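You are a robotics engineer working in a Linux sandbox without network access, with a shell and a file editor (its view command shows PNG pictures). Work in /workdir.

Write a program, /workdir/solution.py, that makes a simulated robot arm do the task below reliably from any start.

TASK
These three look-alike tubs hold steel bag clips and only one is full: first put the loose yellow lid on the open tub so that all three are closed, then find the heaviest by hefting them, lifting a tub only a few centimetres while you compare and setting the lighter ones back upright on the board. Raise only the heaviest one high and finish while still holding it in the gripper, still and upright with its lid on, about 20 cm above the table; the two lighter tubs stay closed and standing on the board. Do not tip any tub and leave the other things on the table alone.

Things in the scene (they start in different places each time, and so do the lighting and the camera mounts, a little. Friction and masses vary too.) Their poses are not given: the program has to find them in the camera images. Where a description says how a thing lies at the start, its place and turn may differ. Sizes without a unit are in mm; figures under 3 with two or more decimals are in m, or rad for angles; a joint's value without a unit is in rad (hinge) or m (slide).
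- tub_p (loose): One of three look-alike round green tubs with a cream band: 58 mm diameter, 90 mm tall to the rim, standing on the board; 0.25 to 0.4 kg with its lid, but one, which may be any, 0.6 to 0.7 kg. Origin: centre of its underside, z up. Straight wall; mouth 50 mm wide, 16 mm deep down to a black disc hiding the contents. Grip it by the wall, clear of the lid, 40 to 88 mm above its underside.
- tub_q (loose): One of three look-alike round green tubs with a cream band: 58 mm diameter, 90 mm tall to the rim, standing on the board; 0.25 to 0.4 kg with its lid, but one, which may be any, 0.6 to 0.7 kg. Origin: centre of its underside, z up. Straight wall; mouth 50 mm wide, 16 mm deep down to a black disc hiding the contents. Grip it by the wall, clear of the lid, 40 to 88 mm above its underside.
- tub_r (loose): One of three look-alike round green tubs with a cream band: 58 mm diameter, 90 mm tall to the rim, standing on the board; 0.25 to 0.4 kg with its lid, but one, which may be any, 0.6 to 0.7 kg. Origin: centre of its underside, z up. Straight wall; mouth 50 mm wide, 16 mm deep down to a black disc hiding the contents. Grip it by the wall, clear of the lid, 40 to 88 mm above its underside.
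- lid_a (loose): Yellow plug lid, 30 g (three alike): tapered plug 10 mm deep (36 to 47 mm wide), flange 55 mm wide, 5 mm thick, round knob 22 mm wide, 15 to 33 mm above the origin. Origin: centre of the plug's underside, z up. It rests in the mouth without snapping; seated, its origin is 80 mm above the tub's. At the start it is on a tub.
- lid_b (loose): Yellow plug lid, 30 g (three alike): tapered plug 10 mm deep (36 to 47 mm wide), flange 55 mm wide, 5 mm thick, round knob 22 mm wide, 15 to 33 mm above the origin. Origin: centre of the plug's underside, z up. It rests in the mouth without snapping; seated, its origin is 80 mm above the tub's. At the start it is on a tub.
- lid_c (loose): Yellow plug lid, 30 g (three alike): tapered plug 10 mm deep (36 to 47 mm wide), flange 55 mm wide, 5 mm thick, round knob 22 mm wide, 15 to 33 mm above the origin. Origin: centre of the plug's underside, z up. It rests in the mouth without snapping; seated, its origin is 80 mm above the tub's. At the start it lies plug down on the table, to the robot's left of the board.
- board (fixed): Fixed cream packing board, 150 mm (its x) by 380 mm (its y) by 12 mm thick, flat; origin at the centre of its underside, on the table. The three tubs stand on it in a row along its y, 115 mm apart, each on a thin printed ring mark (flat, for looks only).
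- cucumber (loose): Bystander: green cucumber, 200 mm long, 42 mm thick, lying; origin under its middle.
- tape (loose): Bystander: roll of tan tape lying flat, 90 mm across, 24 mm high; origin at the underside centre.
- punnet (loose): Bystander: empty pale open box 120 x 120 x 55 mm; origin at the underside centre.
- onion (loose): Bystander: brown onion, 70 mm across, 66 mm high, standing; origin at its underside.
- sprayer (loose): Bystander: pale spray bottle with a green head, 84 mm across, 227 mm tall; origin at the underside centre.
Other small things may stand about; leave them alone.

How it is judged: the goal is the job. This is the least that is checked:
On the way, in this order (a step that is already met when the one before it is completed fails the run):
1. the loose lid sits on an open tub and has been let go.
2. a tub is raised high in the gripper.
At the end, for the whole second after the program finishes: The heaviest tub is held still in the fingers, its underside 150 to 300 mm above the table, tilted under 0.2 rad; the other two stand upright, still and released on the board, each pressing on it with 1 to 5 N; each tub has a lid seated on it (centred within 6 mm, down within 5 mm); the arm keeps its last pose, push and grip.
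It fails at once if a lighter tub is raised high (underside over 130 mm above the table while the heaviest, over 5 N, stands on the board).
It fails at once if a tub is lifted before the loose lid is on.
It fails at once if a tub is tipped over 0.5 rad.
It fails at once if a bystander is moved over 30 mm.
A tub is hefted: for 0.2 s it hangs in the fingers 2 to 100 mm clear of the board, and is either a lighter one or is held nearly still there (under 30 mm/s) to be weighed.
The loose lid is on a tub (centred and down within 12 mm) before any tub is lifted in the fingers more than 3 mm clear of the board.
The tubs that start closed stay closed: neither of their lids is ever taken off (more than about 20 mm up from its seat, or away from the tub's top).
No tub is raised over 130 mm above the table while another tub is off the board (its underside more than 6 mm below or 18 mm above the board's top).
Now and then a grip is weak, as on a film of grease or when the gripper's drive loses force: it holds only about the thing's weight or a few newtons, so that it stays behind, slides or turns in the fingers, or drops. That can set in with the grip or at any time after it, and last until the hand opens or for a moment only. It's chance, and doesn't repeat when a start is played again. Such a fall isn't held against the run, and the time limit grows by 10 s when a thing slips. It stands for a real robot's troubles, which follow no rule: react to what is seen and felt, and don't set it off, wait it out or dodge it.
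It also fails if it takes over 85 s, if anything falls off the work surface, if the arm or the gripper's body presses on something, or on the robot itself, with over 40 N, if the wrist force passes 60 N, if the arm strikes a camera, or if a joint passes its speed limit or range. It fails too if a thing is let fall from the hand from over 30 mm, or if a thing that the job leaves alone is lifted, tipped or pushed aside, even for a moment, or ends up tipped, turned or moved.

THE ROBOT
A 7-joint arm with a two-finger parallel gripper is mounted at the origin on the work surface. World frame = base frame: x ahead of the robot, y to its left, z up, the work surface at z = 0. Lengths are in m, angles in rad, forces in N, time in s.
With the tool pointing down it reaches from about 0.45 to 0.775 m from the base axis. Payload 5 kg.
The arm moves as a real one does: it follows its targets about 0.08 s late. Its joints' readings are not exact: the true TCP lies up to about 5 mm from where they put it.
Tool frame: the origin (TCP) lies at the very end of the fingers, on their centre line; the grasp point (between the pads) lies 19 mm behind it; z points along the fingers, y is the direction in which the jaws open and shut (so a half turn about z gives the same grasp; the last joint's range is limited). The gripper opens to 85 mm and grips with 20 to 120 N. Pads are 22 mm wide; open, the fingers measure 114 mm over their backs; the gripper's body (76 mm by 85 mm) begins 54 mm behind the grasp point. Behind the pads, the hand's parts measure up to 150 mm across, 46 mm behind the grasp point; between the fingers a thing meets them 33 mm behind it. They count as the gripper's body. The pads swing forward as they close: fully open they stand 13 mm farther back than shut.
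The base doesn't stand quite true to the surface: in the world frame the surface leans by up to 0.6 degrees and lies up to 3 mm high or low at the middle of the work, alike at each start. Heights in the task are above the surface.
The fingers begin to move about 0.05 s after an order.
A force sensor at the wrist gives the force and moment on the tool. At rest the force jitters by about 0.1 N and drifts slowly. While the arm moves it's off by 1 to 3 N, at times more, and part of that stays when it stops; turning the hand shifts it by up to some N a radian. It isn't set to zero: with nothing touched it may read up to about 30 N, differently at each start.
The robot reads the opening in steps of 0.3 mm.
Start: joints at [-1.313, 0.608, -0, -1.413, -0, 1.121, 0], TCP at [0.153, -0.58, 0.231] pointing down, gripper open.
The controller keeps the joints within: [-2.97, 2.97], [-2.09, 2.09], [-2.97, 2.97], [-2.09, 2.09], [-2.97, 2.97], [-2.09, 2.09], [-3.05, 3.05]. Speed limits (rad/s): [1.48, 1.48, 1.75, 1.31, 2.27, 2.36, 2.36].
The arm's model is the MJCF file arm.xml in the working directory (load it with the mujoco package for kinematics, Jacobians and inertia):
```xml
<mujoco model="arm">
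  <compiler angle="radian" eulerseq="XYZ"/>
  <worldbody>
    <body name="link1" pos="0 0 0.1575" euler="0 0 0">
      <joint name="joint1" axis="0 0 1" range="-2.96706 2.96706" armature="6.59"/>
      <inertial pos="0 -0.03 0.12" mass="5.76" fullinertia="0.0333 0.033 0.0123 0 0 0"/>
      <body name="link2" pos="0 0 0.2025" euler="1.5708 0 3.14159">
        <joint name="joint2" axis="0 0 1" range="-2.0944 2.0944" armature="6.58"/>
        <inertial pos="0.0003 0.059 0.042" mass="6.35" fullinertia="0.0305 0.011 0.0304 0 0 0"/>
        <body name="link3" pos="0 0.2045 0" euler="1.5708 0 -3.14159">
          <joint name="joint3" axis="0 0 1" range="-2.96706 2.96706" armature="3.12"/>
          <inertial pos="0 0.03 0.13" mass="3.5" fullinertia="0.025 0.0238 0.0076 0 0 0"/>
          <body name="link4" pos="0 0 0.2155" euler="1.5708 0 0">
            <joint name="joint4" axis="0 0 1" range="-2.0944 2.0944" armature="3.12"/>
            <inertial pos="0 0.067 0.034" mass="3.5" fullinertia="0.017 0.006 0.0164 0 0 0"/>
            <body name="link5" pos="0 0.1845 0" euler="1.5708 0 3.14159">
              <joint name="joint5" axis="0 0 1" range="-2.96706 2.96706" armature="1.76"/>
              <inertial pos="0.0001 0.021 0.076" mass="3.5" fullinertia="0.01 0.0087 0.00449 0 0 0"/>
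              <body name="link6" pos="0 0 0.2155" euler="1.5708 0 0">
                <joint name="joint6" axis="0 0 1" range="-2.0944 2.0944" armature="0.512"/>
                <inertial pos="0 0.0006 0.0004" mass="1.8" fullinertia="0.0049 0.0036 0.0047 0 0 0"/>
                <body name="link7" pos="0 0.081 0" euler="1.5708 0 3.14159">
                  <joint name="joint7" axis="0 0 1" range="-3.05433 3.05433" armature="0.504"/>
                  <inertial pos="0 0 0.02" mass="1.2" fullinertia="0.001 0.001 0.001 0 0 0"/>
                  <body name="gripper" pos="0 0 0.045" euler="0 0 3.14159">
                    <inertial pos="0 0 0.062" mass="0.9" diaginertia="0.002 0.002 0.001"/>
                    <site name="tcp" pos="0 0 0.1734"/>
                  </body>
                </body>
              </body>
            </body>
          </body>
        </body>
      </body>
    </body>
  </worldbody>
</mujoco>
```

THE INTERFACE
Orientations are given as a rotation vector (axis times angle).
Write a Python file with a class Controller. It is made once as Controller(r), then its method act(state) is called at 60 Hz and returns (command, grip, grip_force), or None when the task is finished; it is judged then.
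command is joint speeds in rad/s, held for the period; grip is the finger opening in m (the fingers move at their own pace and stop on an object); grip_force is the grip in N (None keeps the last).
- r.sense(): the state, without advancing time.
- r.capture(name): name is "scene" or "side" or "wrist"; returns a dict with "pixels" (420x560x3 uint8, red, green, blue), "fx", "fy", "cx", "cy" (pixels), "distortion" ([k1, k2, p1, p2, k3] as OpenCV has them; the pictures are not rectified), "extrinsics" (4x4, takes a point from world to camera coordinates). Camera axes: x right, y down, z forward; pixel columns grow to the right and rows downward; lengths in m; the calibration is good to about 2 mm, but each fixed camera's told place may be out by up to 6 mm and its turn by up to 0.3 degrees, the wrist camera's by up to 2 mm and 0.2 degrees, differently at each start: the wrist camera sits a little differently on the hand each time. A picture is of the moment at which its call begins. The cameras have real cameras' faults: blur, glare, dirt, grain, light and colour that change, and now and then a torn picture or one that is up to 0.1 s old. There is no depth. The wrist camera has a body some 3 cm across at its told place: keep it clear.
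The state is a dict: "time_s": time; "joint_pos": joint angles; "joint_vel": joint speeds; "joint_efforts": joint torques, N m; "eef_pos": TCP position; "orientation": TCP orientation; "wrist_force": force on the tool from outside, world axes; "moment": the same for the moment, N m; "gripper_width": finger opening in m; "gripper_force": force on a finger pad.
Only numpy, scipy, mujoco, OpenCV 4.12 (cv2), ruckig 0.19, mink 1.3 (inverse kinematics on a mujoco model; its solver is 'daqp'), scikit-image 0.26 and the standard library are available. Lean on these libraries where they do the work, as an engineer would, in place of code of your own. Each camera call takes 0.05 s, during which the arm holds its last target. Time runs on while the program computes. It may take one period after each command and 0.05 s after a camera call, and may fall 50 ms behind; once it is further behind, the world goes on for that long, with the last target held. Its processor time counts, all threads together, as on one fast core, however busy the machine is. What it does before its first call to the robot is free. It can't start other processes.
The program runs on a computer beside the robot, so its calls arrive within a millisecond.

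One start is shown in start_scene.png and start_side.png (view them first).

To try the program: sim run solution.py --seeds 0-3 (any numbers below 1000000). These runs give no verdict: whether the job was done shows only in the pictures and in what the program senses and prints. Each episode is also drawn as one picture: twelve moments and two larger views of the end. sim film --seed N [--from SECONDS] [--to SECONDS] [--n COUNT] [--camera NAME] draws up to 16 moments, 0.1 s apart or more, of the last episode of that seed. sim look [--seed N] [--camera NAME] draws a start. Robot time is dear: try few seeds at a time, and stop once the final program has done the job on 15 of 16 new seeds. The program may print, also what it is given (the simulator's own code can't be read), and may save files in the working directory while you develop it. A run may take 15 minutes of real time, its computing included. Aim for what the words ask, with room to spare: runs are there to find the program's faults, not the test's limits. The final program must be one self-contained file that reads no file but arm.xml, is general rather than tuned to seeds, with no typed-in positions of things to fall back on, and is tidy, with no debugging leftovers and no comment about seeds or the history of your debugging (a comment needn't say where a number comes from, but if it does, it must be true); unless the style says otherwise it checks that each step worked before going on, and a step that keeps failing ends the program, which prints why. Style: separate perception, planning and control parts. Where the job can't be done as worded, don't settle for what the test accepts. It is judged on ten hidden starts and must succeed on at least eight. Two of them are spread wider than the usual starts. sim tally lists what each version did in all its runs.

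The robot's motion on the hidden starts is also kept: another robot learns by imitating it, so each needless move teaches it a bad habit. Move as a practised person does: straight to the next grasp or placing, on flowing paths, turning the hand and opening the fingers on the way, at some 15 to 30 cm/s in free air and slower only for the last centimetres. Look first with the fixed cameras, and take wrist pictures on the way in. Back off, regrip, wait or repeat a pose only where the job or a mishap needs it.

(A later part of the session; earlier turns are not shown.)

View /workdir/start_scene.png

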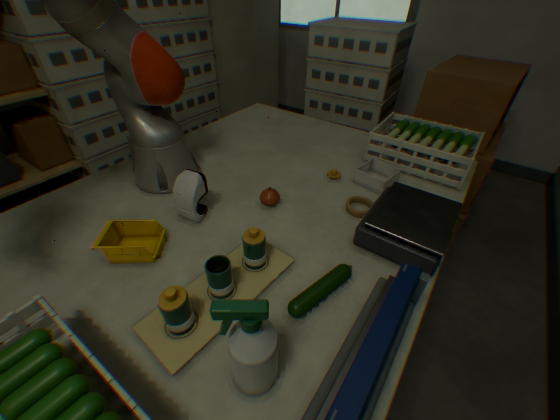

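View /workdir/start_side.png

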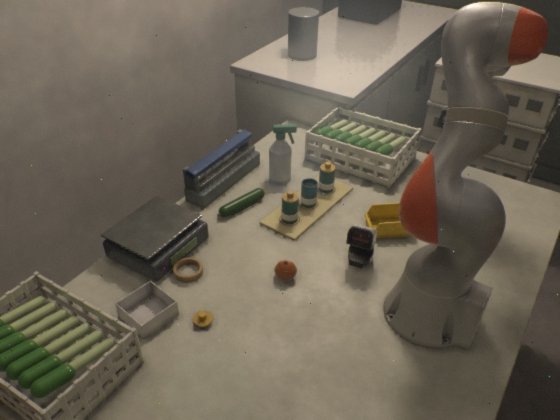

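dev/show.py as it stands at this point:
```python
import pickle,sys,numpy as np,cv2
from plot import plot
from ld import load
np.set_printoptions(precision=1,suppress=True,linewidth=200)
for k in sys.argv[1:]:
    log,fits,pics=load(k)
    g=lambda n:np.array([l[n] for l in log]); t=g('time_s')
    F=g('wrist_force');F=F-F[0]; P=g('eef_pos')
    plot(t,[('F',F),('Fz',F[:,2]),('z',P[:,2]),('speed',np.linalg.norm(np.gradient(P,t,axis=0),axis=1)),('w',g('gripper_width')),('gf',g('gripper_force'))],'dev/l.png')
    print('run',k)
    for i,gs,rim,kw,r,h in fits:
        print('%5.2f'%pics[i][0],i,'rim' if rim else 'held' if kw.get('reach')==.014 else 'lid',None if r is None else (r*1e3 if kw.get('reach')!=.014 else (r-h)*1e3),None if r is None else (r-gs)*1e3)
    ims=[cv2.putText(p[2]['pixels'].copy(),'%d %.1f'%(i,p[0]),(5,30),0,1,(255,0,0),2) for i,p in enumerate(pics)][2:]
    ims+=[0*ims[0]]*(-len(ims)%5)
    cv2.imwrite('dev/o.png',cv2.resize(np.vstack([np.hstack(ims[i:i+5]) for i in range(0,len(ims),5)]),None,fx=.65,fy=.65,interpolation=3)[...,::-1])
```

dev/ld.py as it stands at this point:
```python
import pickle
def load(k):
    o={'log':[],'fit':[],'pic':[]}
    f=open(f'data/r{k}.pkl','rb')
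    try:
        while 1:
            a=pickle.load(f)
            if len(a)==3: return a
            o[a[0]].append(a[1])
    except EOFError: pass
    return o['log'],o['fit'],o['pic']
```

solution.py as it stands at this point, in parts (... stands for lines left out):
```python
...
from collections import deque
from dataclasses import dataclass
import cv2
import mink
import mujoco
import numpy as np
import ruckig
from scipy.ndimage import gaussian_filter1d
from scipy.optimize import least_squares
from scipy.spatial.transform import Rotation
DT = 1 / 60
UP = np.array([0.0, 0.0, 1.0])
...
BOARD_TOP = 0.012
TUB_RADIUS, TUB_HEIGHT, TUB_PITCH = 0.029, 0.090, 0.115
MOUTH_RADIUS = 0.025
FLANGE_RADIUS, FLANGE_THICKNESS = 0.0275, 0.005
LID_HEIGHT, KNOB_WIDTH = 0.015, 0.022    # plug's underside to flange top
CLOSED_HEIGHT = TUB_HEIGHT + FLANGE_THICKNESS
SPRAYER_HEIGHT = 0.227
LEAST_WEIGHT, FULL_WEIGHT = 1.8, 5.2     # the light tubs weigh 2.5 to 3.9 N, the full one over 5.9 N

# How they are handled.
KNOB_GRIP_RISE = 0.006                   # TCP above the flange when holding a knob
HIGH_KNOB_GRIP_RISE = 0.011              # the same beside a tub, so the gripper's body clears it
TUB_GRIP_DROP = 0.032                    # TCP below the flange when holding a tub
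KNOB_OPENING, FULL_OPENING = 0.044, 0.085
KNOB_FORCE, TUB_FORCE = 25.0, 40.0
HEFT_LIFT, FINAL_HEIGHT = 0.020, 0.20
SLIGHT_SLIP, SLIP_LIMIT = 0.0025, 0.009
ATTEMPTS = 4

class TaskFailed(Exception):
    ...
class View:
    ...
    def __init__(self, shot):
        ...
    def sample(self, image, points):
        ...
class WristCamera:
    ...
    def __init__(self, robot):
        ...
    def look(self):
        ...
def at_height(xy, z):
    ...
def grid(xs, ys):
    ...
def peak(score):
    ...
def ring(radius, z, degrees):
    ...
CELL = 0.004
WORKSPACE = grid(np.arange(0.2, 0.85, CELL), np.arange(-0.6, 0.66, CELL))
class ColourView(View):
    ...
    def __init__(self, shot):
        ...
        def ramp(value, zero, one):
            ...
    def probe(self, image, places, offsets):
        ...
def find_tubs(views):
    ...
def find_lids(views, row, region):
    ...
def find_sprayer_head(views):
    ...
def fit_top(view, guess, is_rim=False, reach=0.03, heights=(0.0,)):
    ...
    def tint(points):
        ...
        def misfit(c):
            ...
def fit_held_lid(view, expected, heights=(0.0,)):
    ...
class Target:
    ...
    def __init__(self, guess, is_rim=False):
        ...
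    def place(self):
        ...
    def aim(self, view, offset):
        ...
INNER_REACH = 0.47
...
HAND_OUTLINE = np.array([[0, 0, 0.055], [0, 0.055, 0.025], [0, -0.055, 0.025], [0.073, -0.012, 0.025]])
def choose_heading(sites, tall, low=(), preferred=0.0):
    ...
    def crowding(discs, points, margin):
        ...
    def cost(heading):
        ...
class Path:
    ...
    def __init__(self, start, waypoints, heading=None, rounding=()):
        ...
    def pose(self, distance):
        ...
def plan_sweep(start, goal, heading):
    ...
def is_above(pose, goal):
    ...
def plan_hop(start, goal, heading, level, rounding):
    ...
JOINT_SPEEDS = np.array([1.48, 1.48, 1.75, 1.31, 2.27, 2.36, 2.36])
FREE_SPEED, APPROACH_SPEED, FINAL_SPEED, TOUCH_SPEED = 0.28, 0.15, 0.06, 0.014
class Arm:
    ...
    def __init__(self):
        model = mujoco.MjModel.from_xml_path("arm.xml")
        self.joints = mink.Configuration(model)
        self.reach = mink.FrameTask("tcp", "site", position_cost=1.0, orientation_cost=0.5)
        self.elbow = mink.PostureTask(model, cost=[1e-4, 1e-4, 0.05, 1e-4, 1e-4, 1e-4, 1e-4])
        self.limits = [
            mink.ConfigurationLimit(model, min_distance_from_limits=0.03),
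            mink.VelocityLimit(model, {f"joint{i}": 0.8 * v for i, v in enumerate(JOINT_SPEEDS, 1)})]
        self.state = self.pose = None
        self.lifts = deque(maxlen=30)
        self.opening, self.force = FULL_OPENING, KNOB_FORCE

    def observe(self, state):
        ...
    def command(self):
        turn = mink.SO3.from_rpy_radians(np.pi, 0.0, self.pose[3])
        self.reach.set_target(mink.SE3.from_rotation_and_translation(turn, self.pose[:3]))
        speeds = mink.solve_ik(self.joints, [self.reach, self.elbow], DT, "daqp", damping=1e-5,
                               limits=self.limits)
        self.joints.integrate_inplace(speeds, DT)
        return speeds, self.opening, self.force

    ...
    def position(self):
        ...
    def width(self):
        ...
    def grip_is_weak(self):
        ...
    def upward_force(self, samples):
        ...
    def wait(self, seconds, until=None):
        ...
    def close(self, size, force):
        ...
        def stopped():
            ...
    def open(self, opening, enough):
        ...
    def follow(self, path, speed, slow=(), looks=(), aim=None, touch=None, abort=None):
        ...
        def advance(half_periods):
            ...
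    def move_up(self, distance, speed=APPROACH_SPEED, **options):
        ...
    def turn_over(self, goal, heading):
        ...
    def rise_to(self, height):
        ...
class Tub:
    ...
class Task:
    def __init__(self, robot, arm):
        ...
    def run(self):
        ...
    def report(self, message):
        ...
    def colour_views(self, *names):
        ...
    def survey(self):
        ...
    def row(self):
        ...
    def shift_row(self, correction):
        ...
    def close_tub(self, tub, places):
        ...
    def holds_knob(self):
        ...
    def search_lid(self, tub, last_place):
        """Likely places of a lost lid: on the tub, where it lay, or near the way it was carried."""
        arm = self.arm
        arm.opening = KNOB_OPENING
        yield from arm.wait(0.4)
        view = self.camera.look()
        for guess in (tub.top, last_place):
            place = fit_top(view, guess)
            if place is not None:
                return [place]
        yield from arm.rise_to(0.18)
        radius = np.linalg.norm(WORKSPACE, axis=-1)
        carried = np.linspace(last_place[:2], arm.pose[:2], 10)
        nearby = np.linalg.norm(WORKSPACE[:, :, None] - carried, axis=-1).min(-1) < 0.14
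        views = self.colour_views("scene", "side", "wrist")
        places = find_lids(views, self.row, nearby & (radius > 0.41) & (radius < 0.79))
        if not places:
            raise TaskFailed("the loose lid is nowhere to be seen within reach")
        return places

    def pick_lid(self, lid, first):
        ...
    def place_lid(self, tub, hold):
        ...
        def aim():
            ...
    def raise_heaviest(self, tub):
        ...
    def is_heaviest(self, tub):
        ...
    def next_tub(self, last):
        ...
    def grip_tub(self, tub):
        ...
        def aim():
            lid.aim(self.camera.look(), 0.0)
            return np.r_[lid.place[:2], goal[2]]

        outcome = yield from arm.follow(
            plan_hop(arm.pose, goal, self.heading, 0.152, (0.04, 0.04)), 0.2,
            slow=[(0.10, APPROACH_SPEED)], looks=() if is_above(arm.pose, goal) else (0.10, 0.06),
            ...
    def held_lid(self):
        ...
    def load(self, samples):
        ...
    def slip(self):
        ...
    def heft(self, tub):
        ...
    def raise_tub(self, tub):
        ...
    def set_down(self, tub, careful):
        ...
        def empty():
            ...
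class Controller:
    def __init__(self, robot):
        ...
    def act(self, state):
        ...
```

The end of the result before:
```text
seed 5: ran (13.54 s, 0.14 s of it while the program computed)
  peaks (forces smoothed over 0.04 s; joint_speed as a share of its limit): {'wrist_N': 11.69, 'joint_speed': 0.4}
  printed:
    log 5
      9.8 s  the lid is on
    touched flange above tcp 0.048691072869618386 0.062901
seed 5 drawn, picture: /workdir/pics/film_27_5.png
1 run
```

```bash
cd /workdir; sed -i 's/TUB_GRIP_DROP = 0.032 /TUB_GRIP_DROP = 0.038 /; s/looks=() if is_above(arm.pose, goal) else (0.10, 0.06)/looks=() if is_above(arm.pose, goal) else (0.105, 0.068)/' solution.py
cat > dev/fault.py <<'E'

_C2=Controller
class Controller(_C2):
    fired={}
    def act(s,st):
        c=super().act(st)
        if c is None: return c
        v,g,f=c; a=s.arm; t=st['time_s']; T=s.task
        def fire(name,cond,dur,w):
            nonlocal g
            if name not in MODES: return
            if name not in s.fired and cond(): s.fired[name]=t; print('inject',name,round(t,2))
            if name in s.fired and t<s.fired[name]+dur and a.opening==0: g=w
        knob=a.opening==0 and a.width<.03; tub=a.opening==0 and a.width>.05 and T.hold is not None
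        fire('stay',lambda:knob and a.position[2]>.026,.15,.03)
        fire('between',lambda:knob and a.position[2]>.17 and a.position[1]<(T.row[1,1]+T.row[2,1])/2+.035,.15,.03)
        fire('heft',lambda:tub and a.position[2]>T.rest_height+.012,.12,.061)
        fire('raise',lambda:tub and a.position[2]>T.rest_height+.06,.15,.062)
        return v,g,f
E
mk(){ (cat solution.py dev/hook.py; echo "MODES=$1"; cat dev/fault.py) > dev/inj.py; }
mk "('stay','heft')"; sim run dev/inj.py --seeds 6; mk "('between','raise')"; sim run dev/inj.py --seeds 3
```

```text
seed 6: ran (27.09 s, 0.19 s of it while the program computed)
  peaks (forces smoothed over 0.04 s; joint_speed as a share of its limit): {'wrist_N': 18.47, 'joint_speed': 0.4}
  printed:
    log 6
    inject stay 5.74
      6.3 s  the lid slipped from the fingers
     11.6 s  the lid is on
    inject heft 13.12
     13.6 s  the tub slipped while it was hefted
     15.7 s  tub 2 weighs 3.26 N
     19.7 s  tub 3 weighs 3.36 N
     24.3 s  tub 1 weighs 6.90 N
     25.7 s  holding the heaviest tub
seed 6 drawn, picture: /workdir/pics/film_28_6.png
1 run
seed 3: ran (10.42 s, 0.28 s of it while the program computed)
  peaks (forces smoothed over 0.04 s; joint_speed as a share of its limit): {'wrist_N': 4.14, 'joint_speed': 0.41}
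  printed:
    log 7
    inject between 7.93
      8.4 s  the lid slipped from the fingers
    Stopped: the loose lid is nowhere to be seen within reach.
seed 3 drawn, picture: /workdir/pics/film_29_3.png
1 run
```

```bash
cd /workdir; python dev/show.py 6 7; python - <<'E'
import sys; sys.path.insert(0,'dev')
from ld import load
import cv2,numpy as np
l,f,p=load(7); cv2.imwrite('dev/o.png',np.hstack([q[2]['pixels'] for q in p[-3:]])[...,::-1])
E
```

View /workdir/dev/o.png

View /workdir/pics/film_28_6.png

```text
run 6
 3.91 3 lid [506.4 230.9  11.2] [-1.6  6.9 -3.8]
 4.19 4 lid [506.4 230.4  11.7] [-1.6  6.4 -3.3]
 4.46 5 lid [506.5 230.   13. ] [-1.5  6.  -2. ]
 6.71 6 lid None None
 6.71 6 lid [506.3 231.3  11.4] [-0.1  0.9 -0.3]
 6.99 7 lid [506.1 231.4  10.9] [-0.1  0.1 -0.5]
 7.34 8 lid [506.3 230.8  12.3] [ 0.  -0.5  0.9]
 7.61 9 lid [506.2 230.6  12.9] [-0.1 -0.7  1.5]
10.24 10 held [-1.4 -0.1 -6.9] [-1.4 -0.1 -0.9]
10.24 10 lid [480.9  44.8 104. ] [1.9 2.8 0.3]
10.24 10 rim [468.6 -70.9  99. ] [4.6 1.1 0. ]
10.47 11 held [-0.8  0.4 -6.2] [0.6 0.5 0.7]
10.47 11 lid [480.6  45.8 103. ] [ 1.6  3.8 -0.7]
10.47 11 rim [467.9 -71.1  98. ] [3.9 0.9 0. ]
10.72 12 held [-0.4  0.2 -5.9] [ 0.5 -0.3  0.3]
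10.72 12 lid [480.1  46.3 103.1] [ 1.1  4.3 -0.6]
10.72 12 rim [467.3 -70.6  98.1] [3.3 1.4 0. ]
11.59 13 lid [467.  -70.8 104.3] [-0.9  0.2  1.2]
12.74 14 held [ 0.4  0.1 39.5] [0.4 0.1 1.5]
13.61 15 held [-1.2  1.  19.7] [ -1.6   0.9 -19.8]
13.84 16 lid [466.4 -71.1 106. ] [-0.6 -0.4  1.7]
14.84 17 held [-0.1  0.1 39.6] [-0.1  0.1  1.6]
15.71 18 held [-0.2  0.2 39.2] [-0.1  0.1 -0.5]
17.48 19 lid [480.7  45.4 104. ] [-1.2  2.1 -0.3]
17.73 20 lid [481.5  44.2 104.5] [-0.5  0.9  0.2]
18.81 21 held [ 0.3  0.3 39.7] [0.3 0.3 1.7]
19.68 22 held [ 0.4  0.3 39.8] [ 0.1 -0.   0.1]
22.02 23 lid [ 452.  -185.6  102.8] [-0.  -0.8 -1.5]
22.29 24 lid [ 452.2 -185.2  104.5] [ 0.2 -0.4  0.2]
23.41 25 held [-0.4  0.4 39.6] [-0.4  0.4  1.6]
24.27 26 held [-0.3  0.4 39.7] [ 0.2 -0.   0.1]
25.74 27 held [-0.5  0.5 39.7] [-0.2  0.1 -0.1]
run 7
 4.22 3 lid [468.7 322.2  15.6] [ 0.7 10.2  0.6]
 4.50 4 lid [469.  322.1  15.4] [ 1.  10.1  0.4]
 4.77 5 lid [468.9 322.1  14.5] [ 0.9 10.1 -0.5]
 8.83 6 lid None None
 8.83 6 lid None None
```

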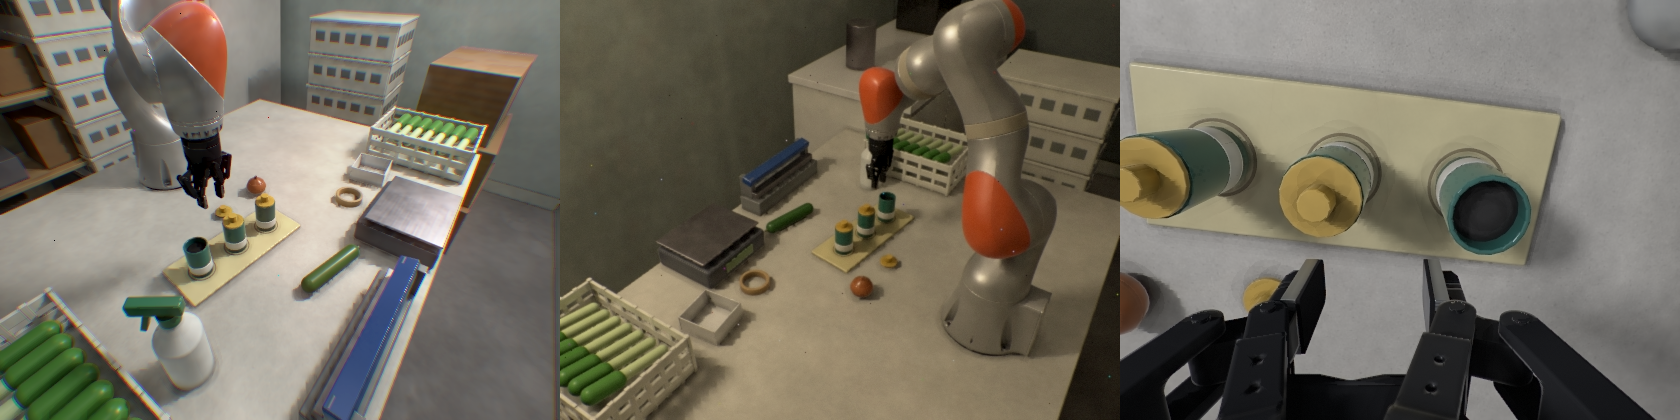

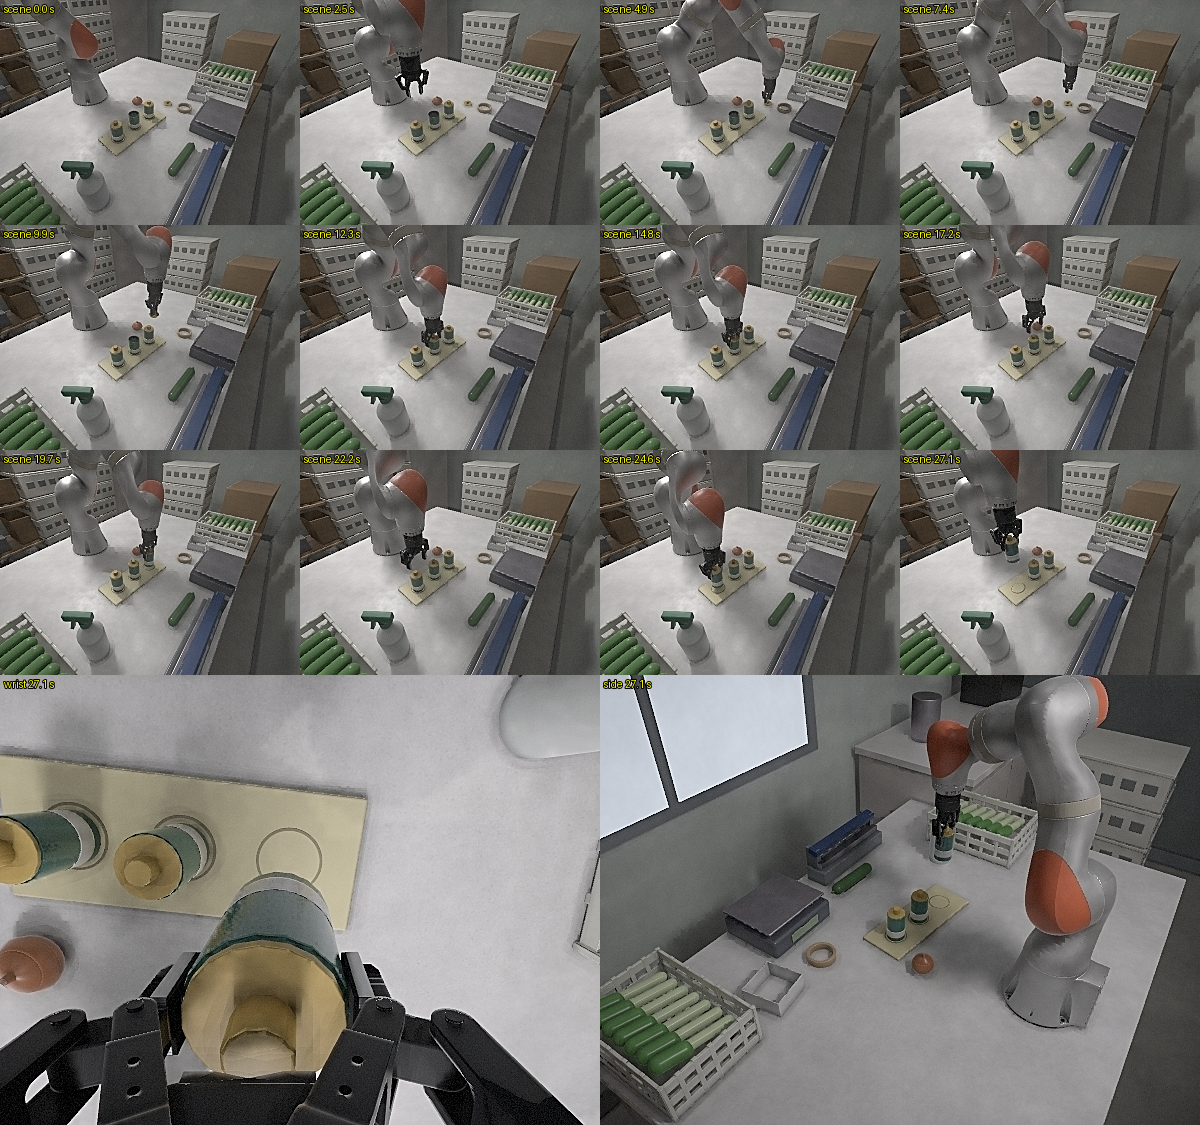

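```bash
cd /workdir; cat dev/edlib.py - > dev/ed2.py <<'E'
rep('''        self.reach = mink.FrameTask("tcp", "site", position_cost=1.0, orientation_cost=0.5)''',
'''        # Position comes first: close to the base, where the elbow runs out, the hand leans a little.
        self.reach = mink.FrameTask("tcp", "site", position_cost=1.0, orientation_cost=0.04)''')
rep("(radius > 0.41)","(radius > 0.35)")
rep("damping=1e-5","damping=1e-6")
open('solution.py','w').write(s)
E
python dev/ed2.py
mk(){ (cat solution.py dev/hook.py; echo "MODES=$1"; cat dev/fault.py) > dev/inj.py; }
mk "('between','raise')"; sim run dev/inj.py --seeds 3; sim run dev/inj.py --seeds 9;  python dev/show.py 8 9
```

```text
seed 3: ran (33.57 s, 0.32 s of it while the program computed)
  peaks (forces smoothed over 0.04 s; joint_speed as a share of its limit): {'wrist_N': 16.25, 'joint_speed': 0.46}
  printed:
    log 8
    inject between 7.94
      8.4 s  the lid slipped from the fingers
     14.7 s  the lid is not seated
     20.3 s  the lid is on
     22.4 s  tub 1 weighs 3.00 N
     26.4 s  tub 2 weighs 3.14 N
     30.4 s  tub 3 weighs 6.14 N
    inject raise 30.93
     31.2 s  the tub slipped while it was raised
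    Stopped: the tub no longer stands closed on the board.
seed 3 drawn, picture: /workdir/pics/film_30_3.png
1 run
seed 9: ran (21.36 s, 0.34 s of it while the program computed)
  peaks (forces smoothed over 0.04 s; joint_speed as a share of its limit): {'wrist_N': 10.25, 'joint_speed': 0.4}
  printed:
    log 9
    inject between 7.61
      8.1 s  the lid slipped from the fingers
     15.5 s  the lid is on
     17.6 s  tub 1 weighs 6.30 N
    inject raise 18.09
     18.4 s  the tub slipped while it was raised
    Stopped: the tub no longer stands closed on the board.
seed 9 drawn, picture: /workdir/pics/film_31_9.png
1 run
run 8
 4.22 3 lid [468.7 322.1  15.7] [ 0.7 10.1  0.7]
 4.51 4 lid [469.  322.1  15.7] [ 1.  10.1  0.7]
 4.78 5 lid [468.9 322.   14.7] [ 0.9 10.  -0.3]
 8.84 6 lid None None
 8.84 6 lid None None
10.25 10 lid [353.9 -57.   10.6] [-2.1  3.  -4.4]
10.53 11 lid [354.1 -56.7  11. ] [-1.9  3.3 -4. ]
10.80 12 lid [353.6 -56.8  10.7] [-2.4  3.2 -4.3]
13.18 13 held [ 0.3  0.9 -3.8] [0.3 0.9 2.2]
13.18 13 lid [ 477.2 -152.4  110.8] [1.2 7.6 3.1]
13.18 13 rim [ 464.2 -264.8  105.8] [5.5 8.9 0. ]
13.43 14 held [ 0.4  0.8 -4.6] [ 0.1 -0.  -0.8]
13.43 14 lid [ 476.5 -152.2  109.2] [0.5 7.8 1.6]
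13.43 14 rim [ 463.3 -265.4  104.2] [4.6 8.3 0. ]
13.67 15 held [ 0.6  0.8 -6.3] [ 0.3 -0.1 -1.6]
13.67 15 lid [ 475.3 -151.2  106.3] [-0.7  8.8 -1.3]
13.67 15 rim [ 462.1 -265.4  104.2] [3.4 8.3 0. ]
14.73 16 lid [ 459.9 -264.    99.4] [-3.4  1.3 -9.9]
15.18 17 lid [ 460.  -264.3   99.5] [-3.3  1.  -9.7]
15.77 18 lid [ 461.  -264.8  100.1] [ 1.  -0.5  0.5]
18.83 19 held [  0.5   2.1 -12.2] [0.5 2.1 0.4]
18.83 19 lid [ 474.9 -150.9  105.7] [-5.7  0.8 -3.5]
18.83 19 rim [ 461.1 -264.5  100.7] [-2.1  0.8  0. ]
20.30 20 lid [ 460.8 -264.6  101.1] [-0.3 -0.  -4.6]
21.48 21 held [-2.   2.7 37.7] [-2.   2.7 -0.3]
22.35 22 held [-2.1  2.7 37.3] [-0.1  0.  -0.4]
24.15 23 lid [ 476.3 -151.4  106.1] [-1.8 -0.6  5. ]
24.40 24 lid [ 476.4 -151.5  105.1] [-1.8 -0.6  4. ]
25.52 25 held [-0.5  0.6 42.4] [-0.5  0.6  4.4]
26.38 26 held [-0.5  0.5 42.5] [ 0.1 -0.1  0.1]
28.22 27 lid [490.8 -36.2 104.5] [-4.6  1.   3.3]
28.45 28 lid [490.7 -36.2 103.9] [-4.7  1.   2.7]
29.55 29 held [-0.8  1.5 40.7] [-0.8  1.5  2.7]
30.42 30 held [-0.1  0.9 42. ] [ 0.6 -0.6  1.2]
32.22 31 lid [492.4 -36.  113.2] [ 1.7  0.3 12.1]
run 9
 4.14 3 lid [551.3 254.6  14.3] [ 7.3 -9.4 -0.7]
 4.41 4 lid [551.2 254.3  14.3] [ 7.2 -9.7 -0.7]
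 4.67 5 lid [550.2 254.4  13.2] [ 6.2 -9.6 -1.8]
 8.51 6 lid None None
 8.51 6 lid None None
 9.36 10 lid [ 645.7 -135.4   31.2] [ 1.7 -3.4  4.2]
 9.64 11 lid [ 645.4 -135.4   30.6] [ 1.4 -3.4  3.6]
10.53 12 lid [ 644.6 -135.5   26. ] [ 0.6 -3.5 -1. ]
14.36 13 held [ -2.2   0.1 -16.4] [-2.2  0.1 -5.4]
14.36 13 lid [ 588.4 -161.5  105.4] [ 0.4 -5.5 -0.9]
14.36 13 rim [ 604.8 -276.8  100.4] [-0.3 -7.1  0. ]
15.49 14 lid [ 604.3 -276.6  105.6] [-0.5  0.2  0.2]
16.71 15 held [-0.   0.6 39.2] [-0.   0.6  1.2]
17.57 16 held [-0.   0.5 39. ] [-0.  -0.  -0.1]
19.38 17 lid None None
20.01 18 lid None None
```

```bash
cd /workdir; sim film --seed 9 --from 18 --to 20.2 --n 12 --camera side;  python dev/show.py 8 >/dev/null; cp dev/o.png dev/o8.png; python dev/show.py 9 >/dev/null
```

View /workdir/dev/o8.png

View /workdir/dev/o.png

View /workdir/dev/l.png

```text
picture: /workdir/pics/part_3_9.png
```

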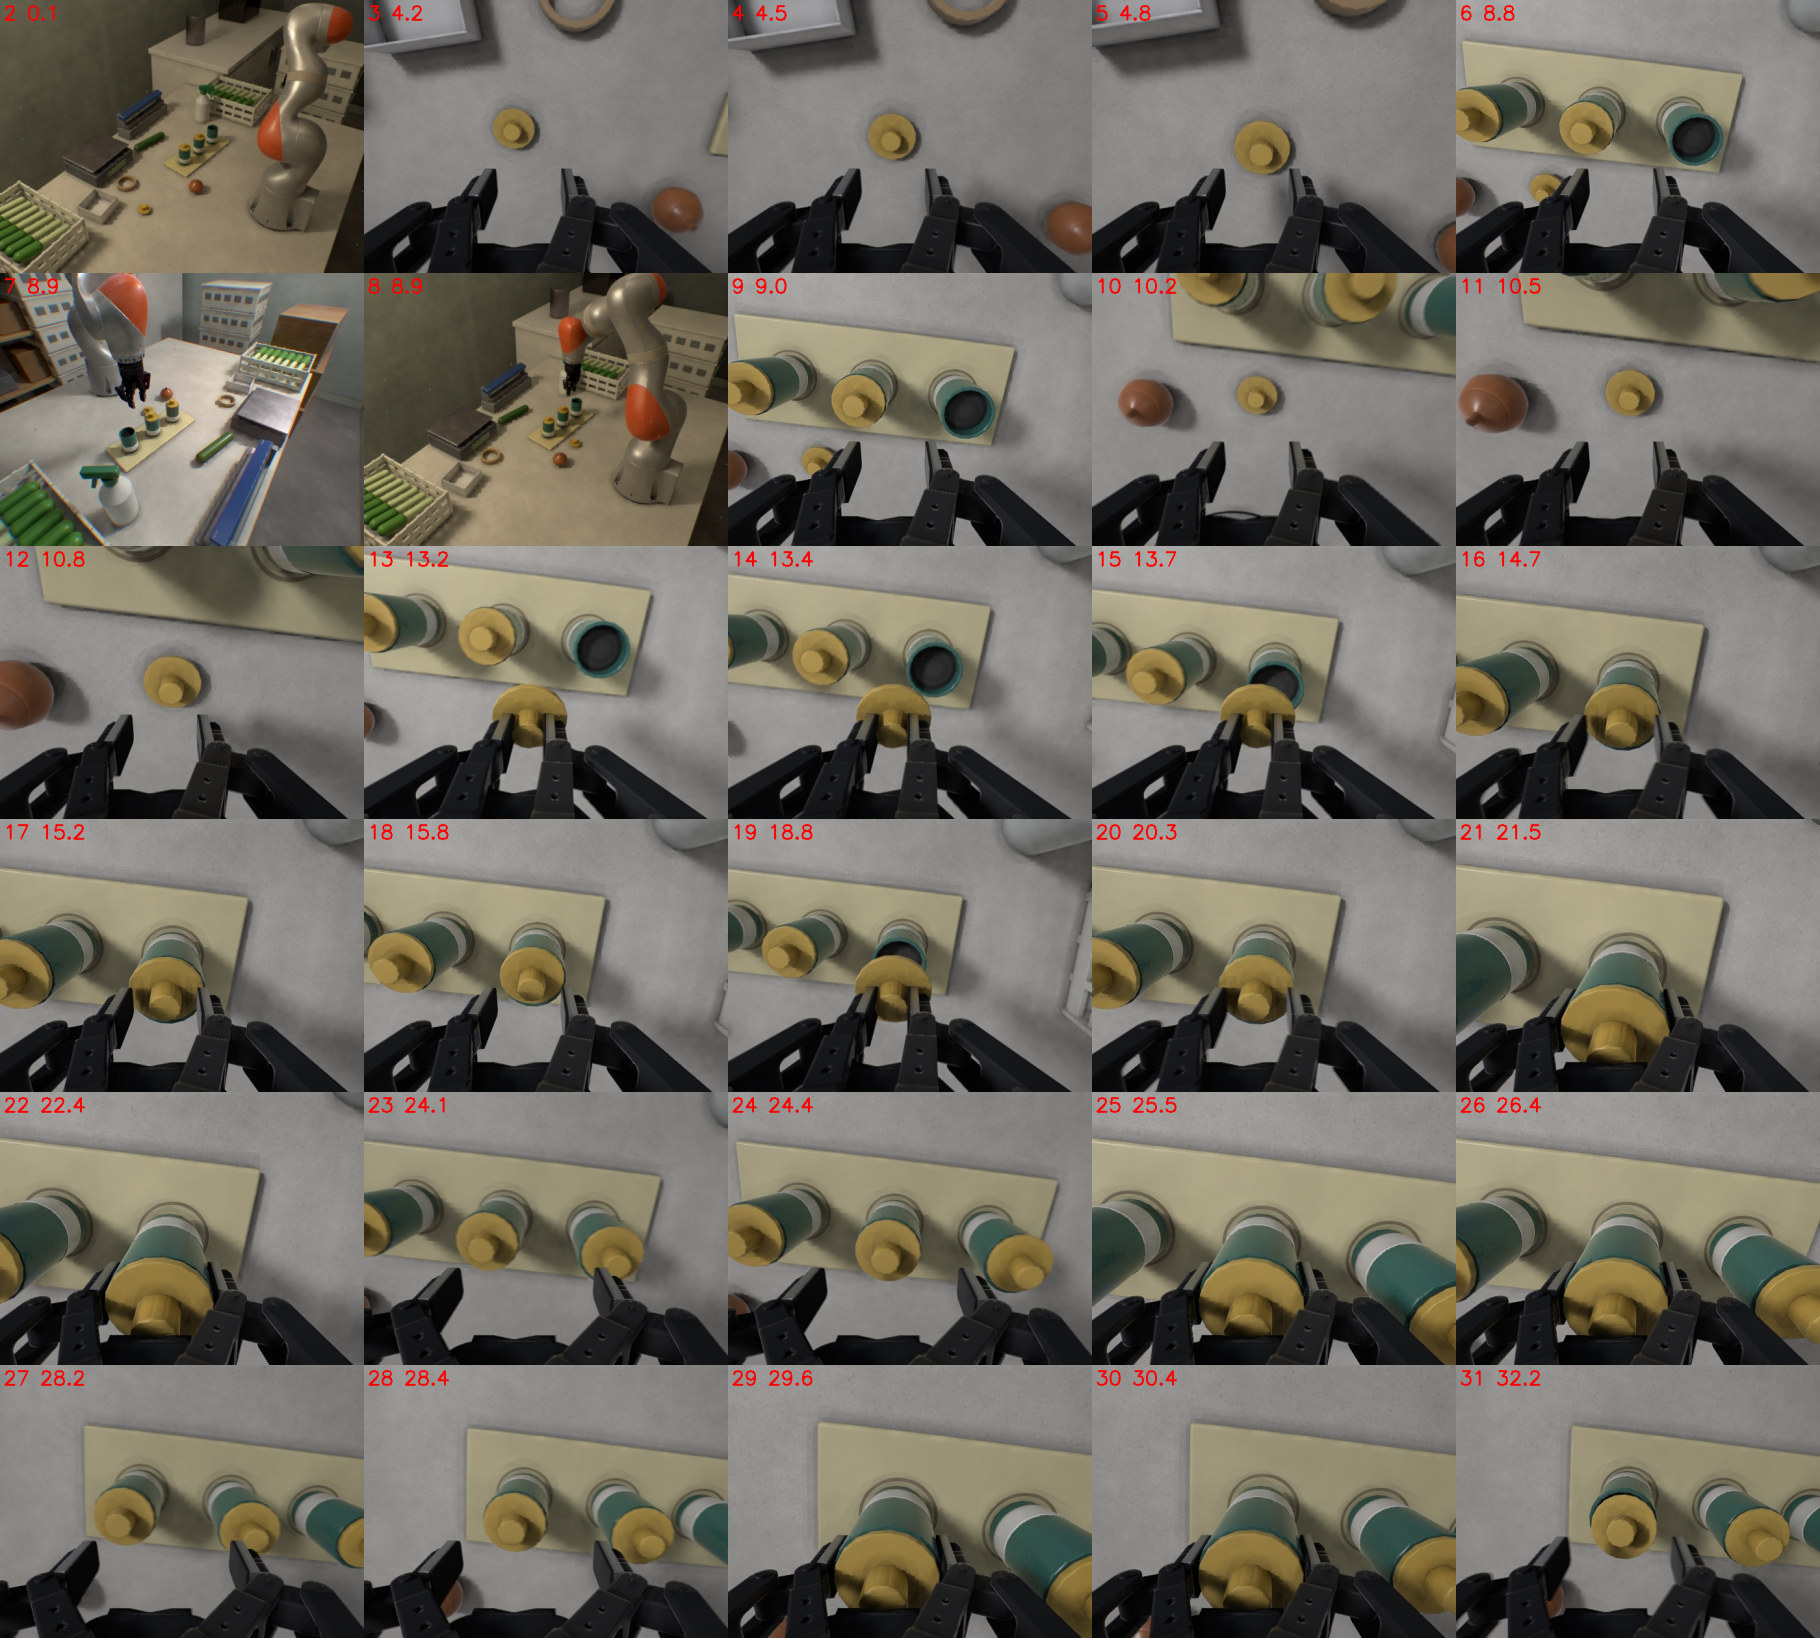

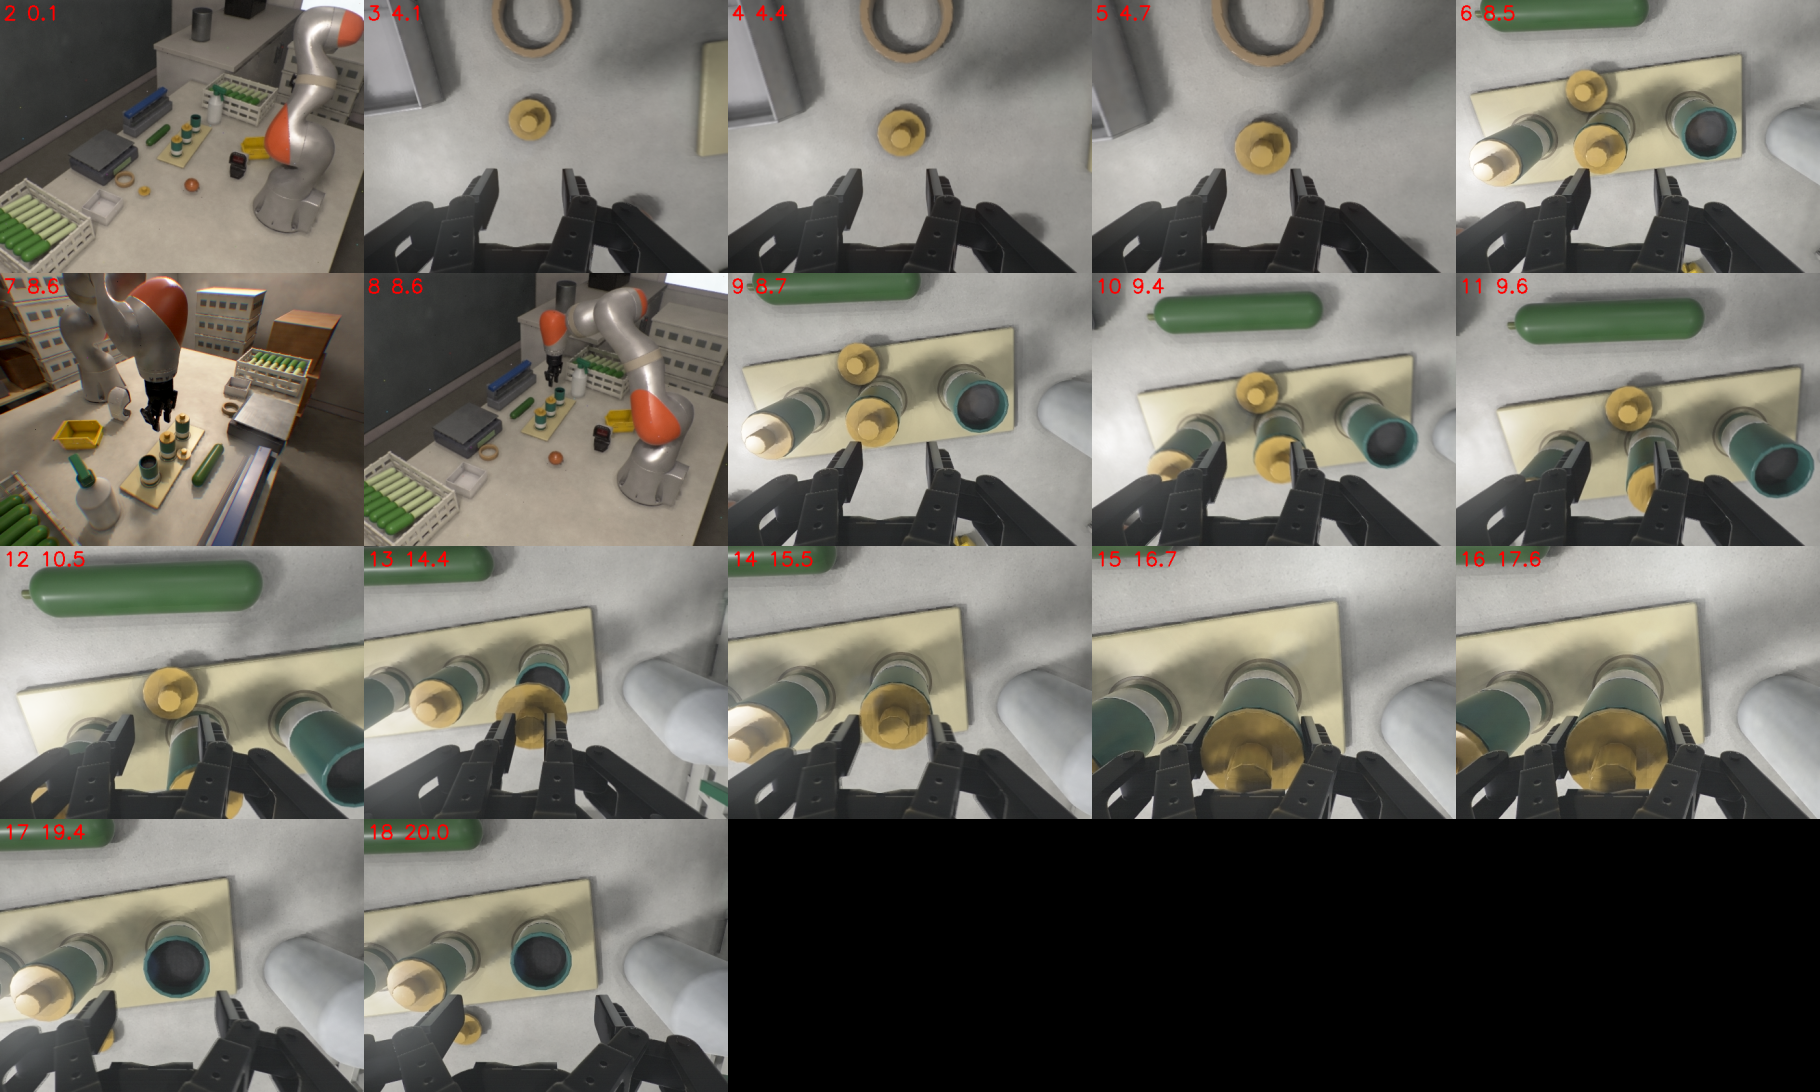

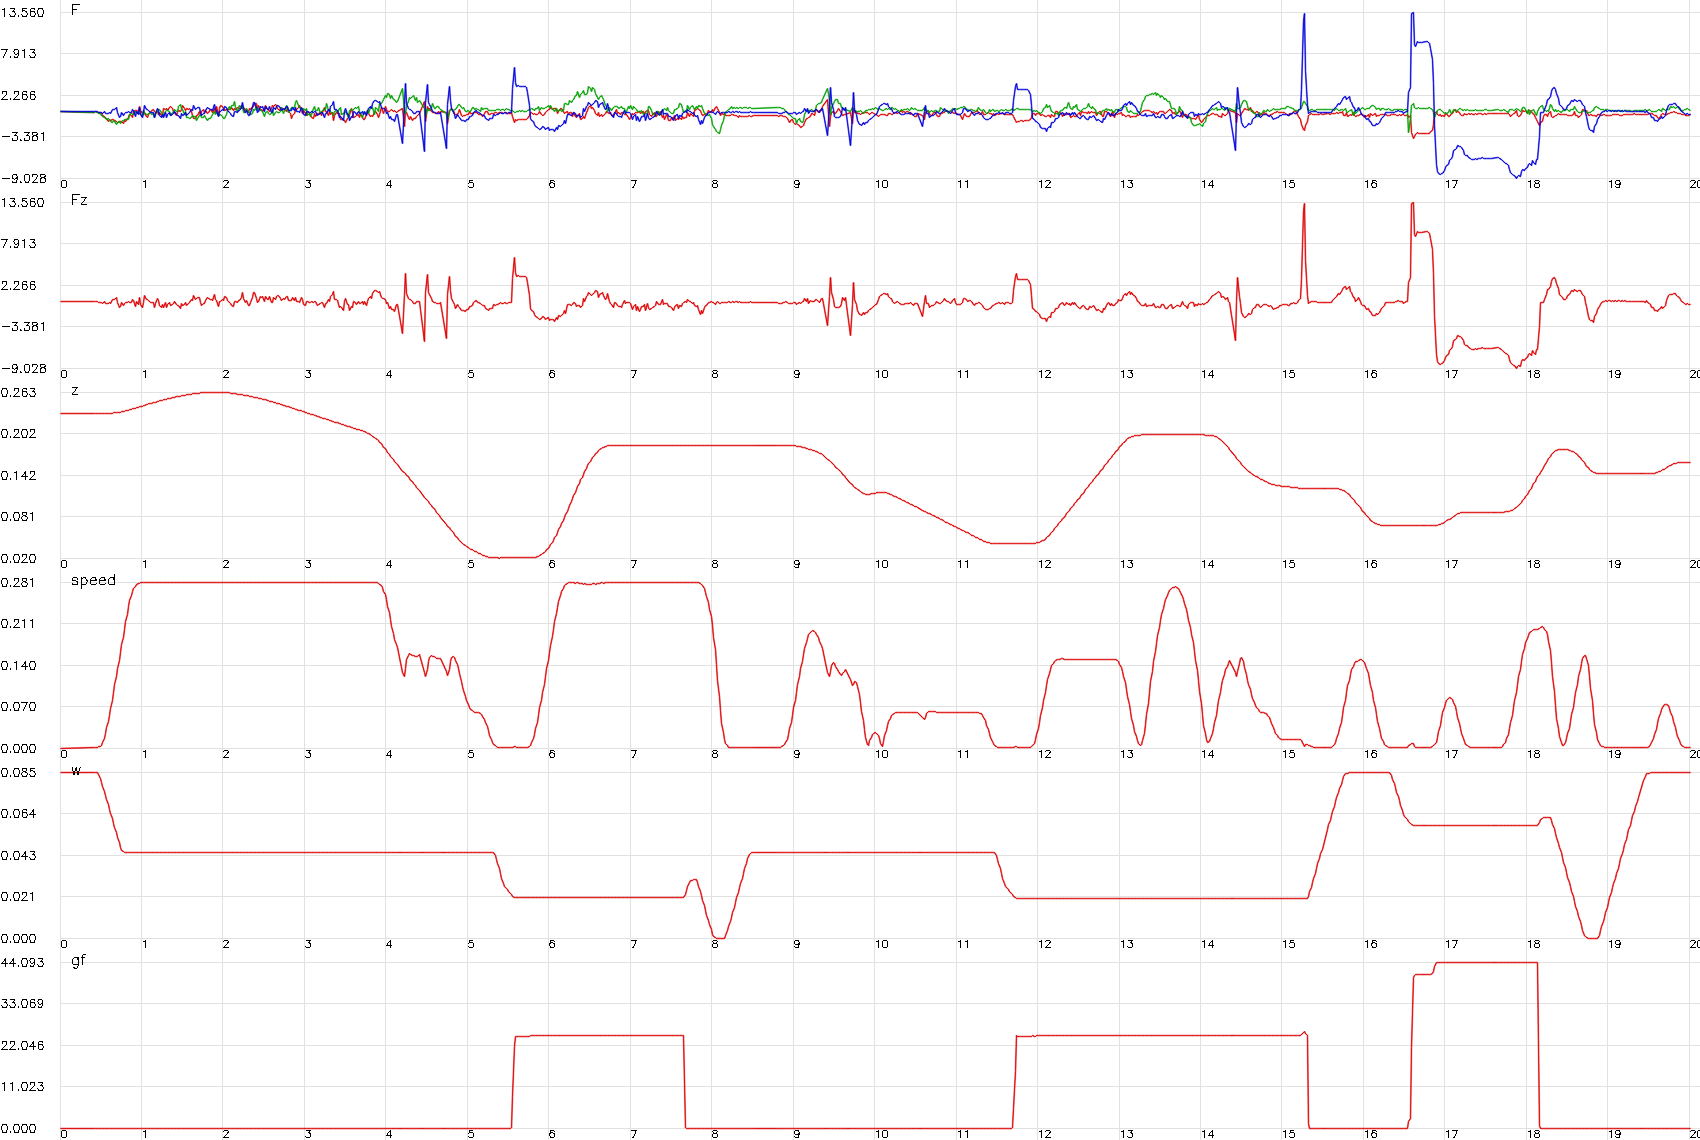

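```bash
cd /workdir; python - <<'E'
import sys; sys.path.insert(0,'dev')
from ld import load
import cv2,numpy as np
l,f,p=load(8); l,f,q=load(3)
ims=[p[16][2]['pixels'][130:350,150:370],p[18][2]['pixels'][130:350,150:370],p[20][2]['pixels'][130:350,150:370],p[24][2]['pixels'][130:350,340:560],p[31][2]['pixels'][100:320,150:370],q[8][2]['pixels'][130:350,150:370]]
ims=[cv2.resize(i,None,fx=2.4,fy=2.4,interpolation=2) for i in ims]
cv2.imwrite('dev/o.png',cv2.convertScaleAbs(np.vstack([np.hstack(ims[:3]),np.hstack(ims[3:])]),alpha=1.5)[...,::-1])
E
```

View /workdir/dev/o.png

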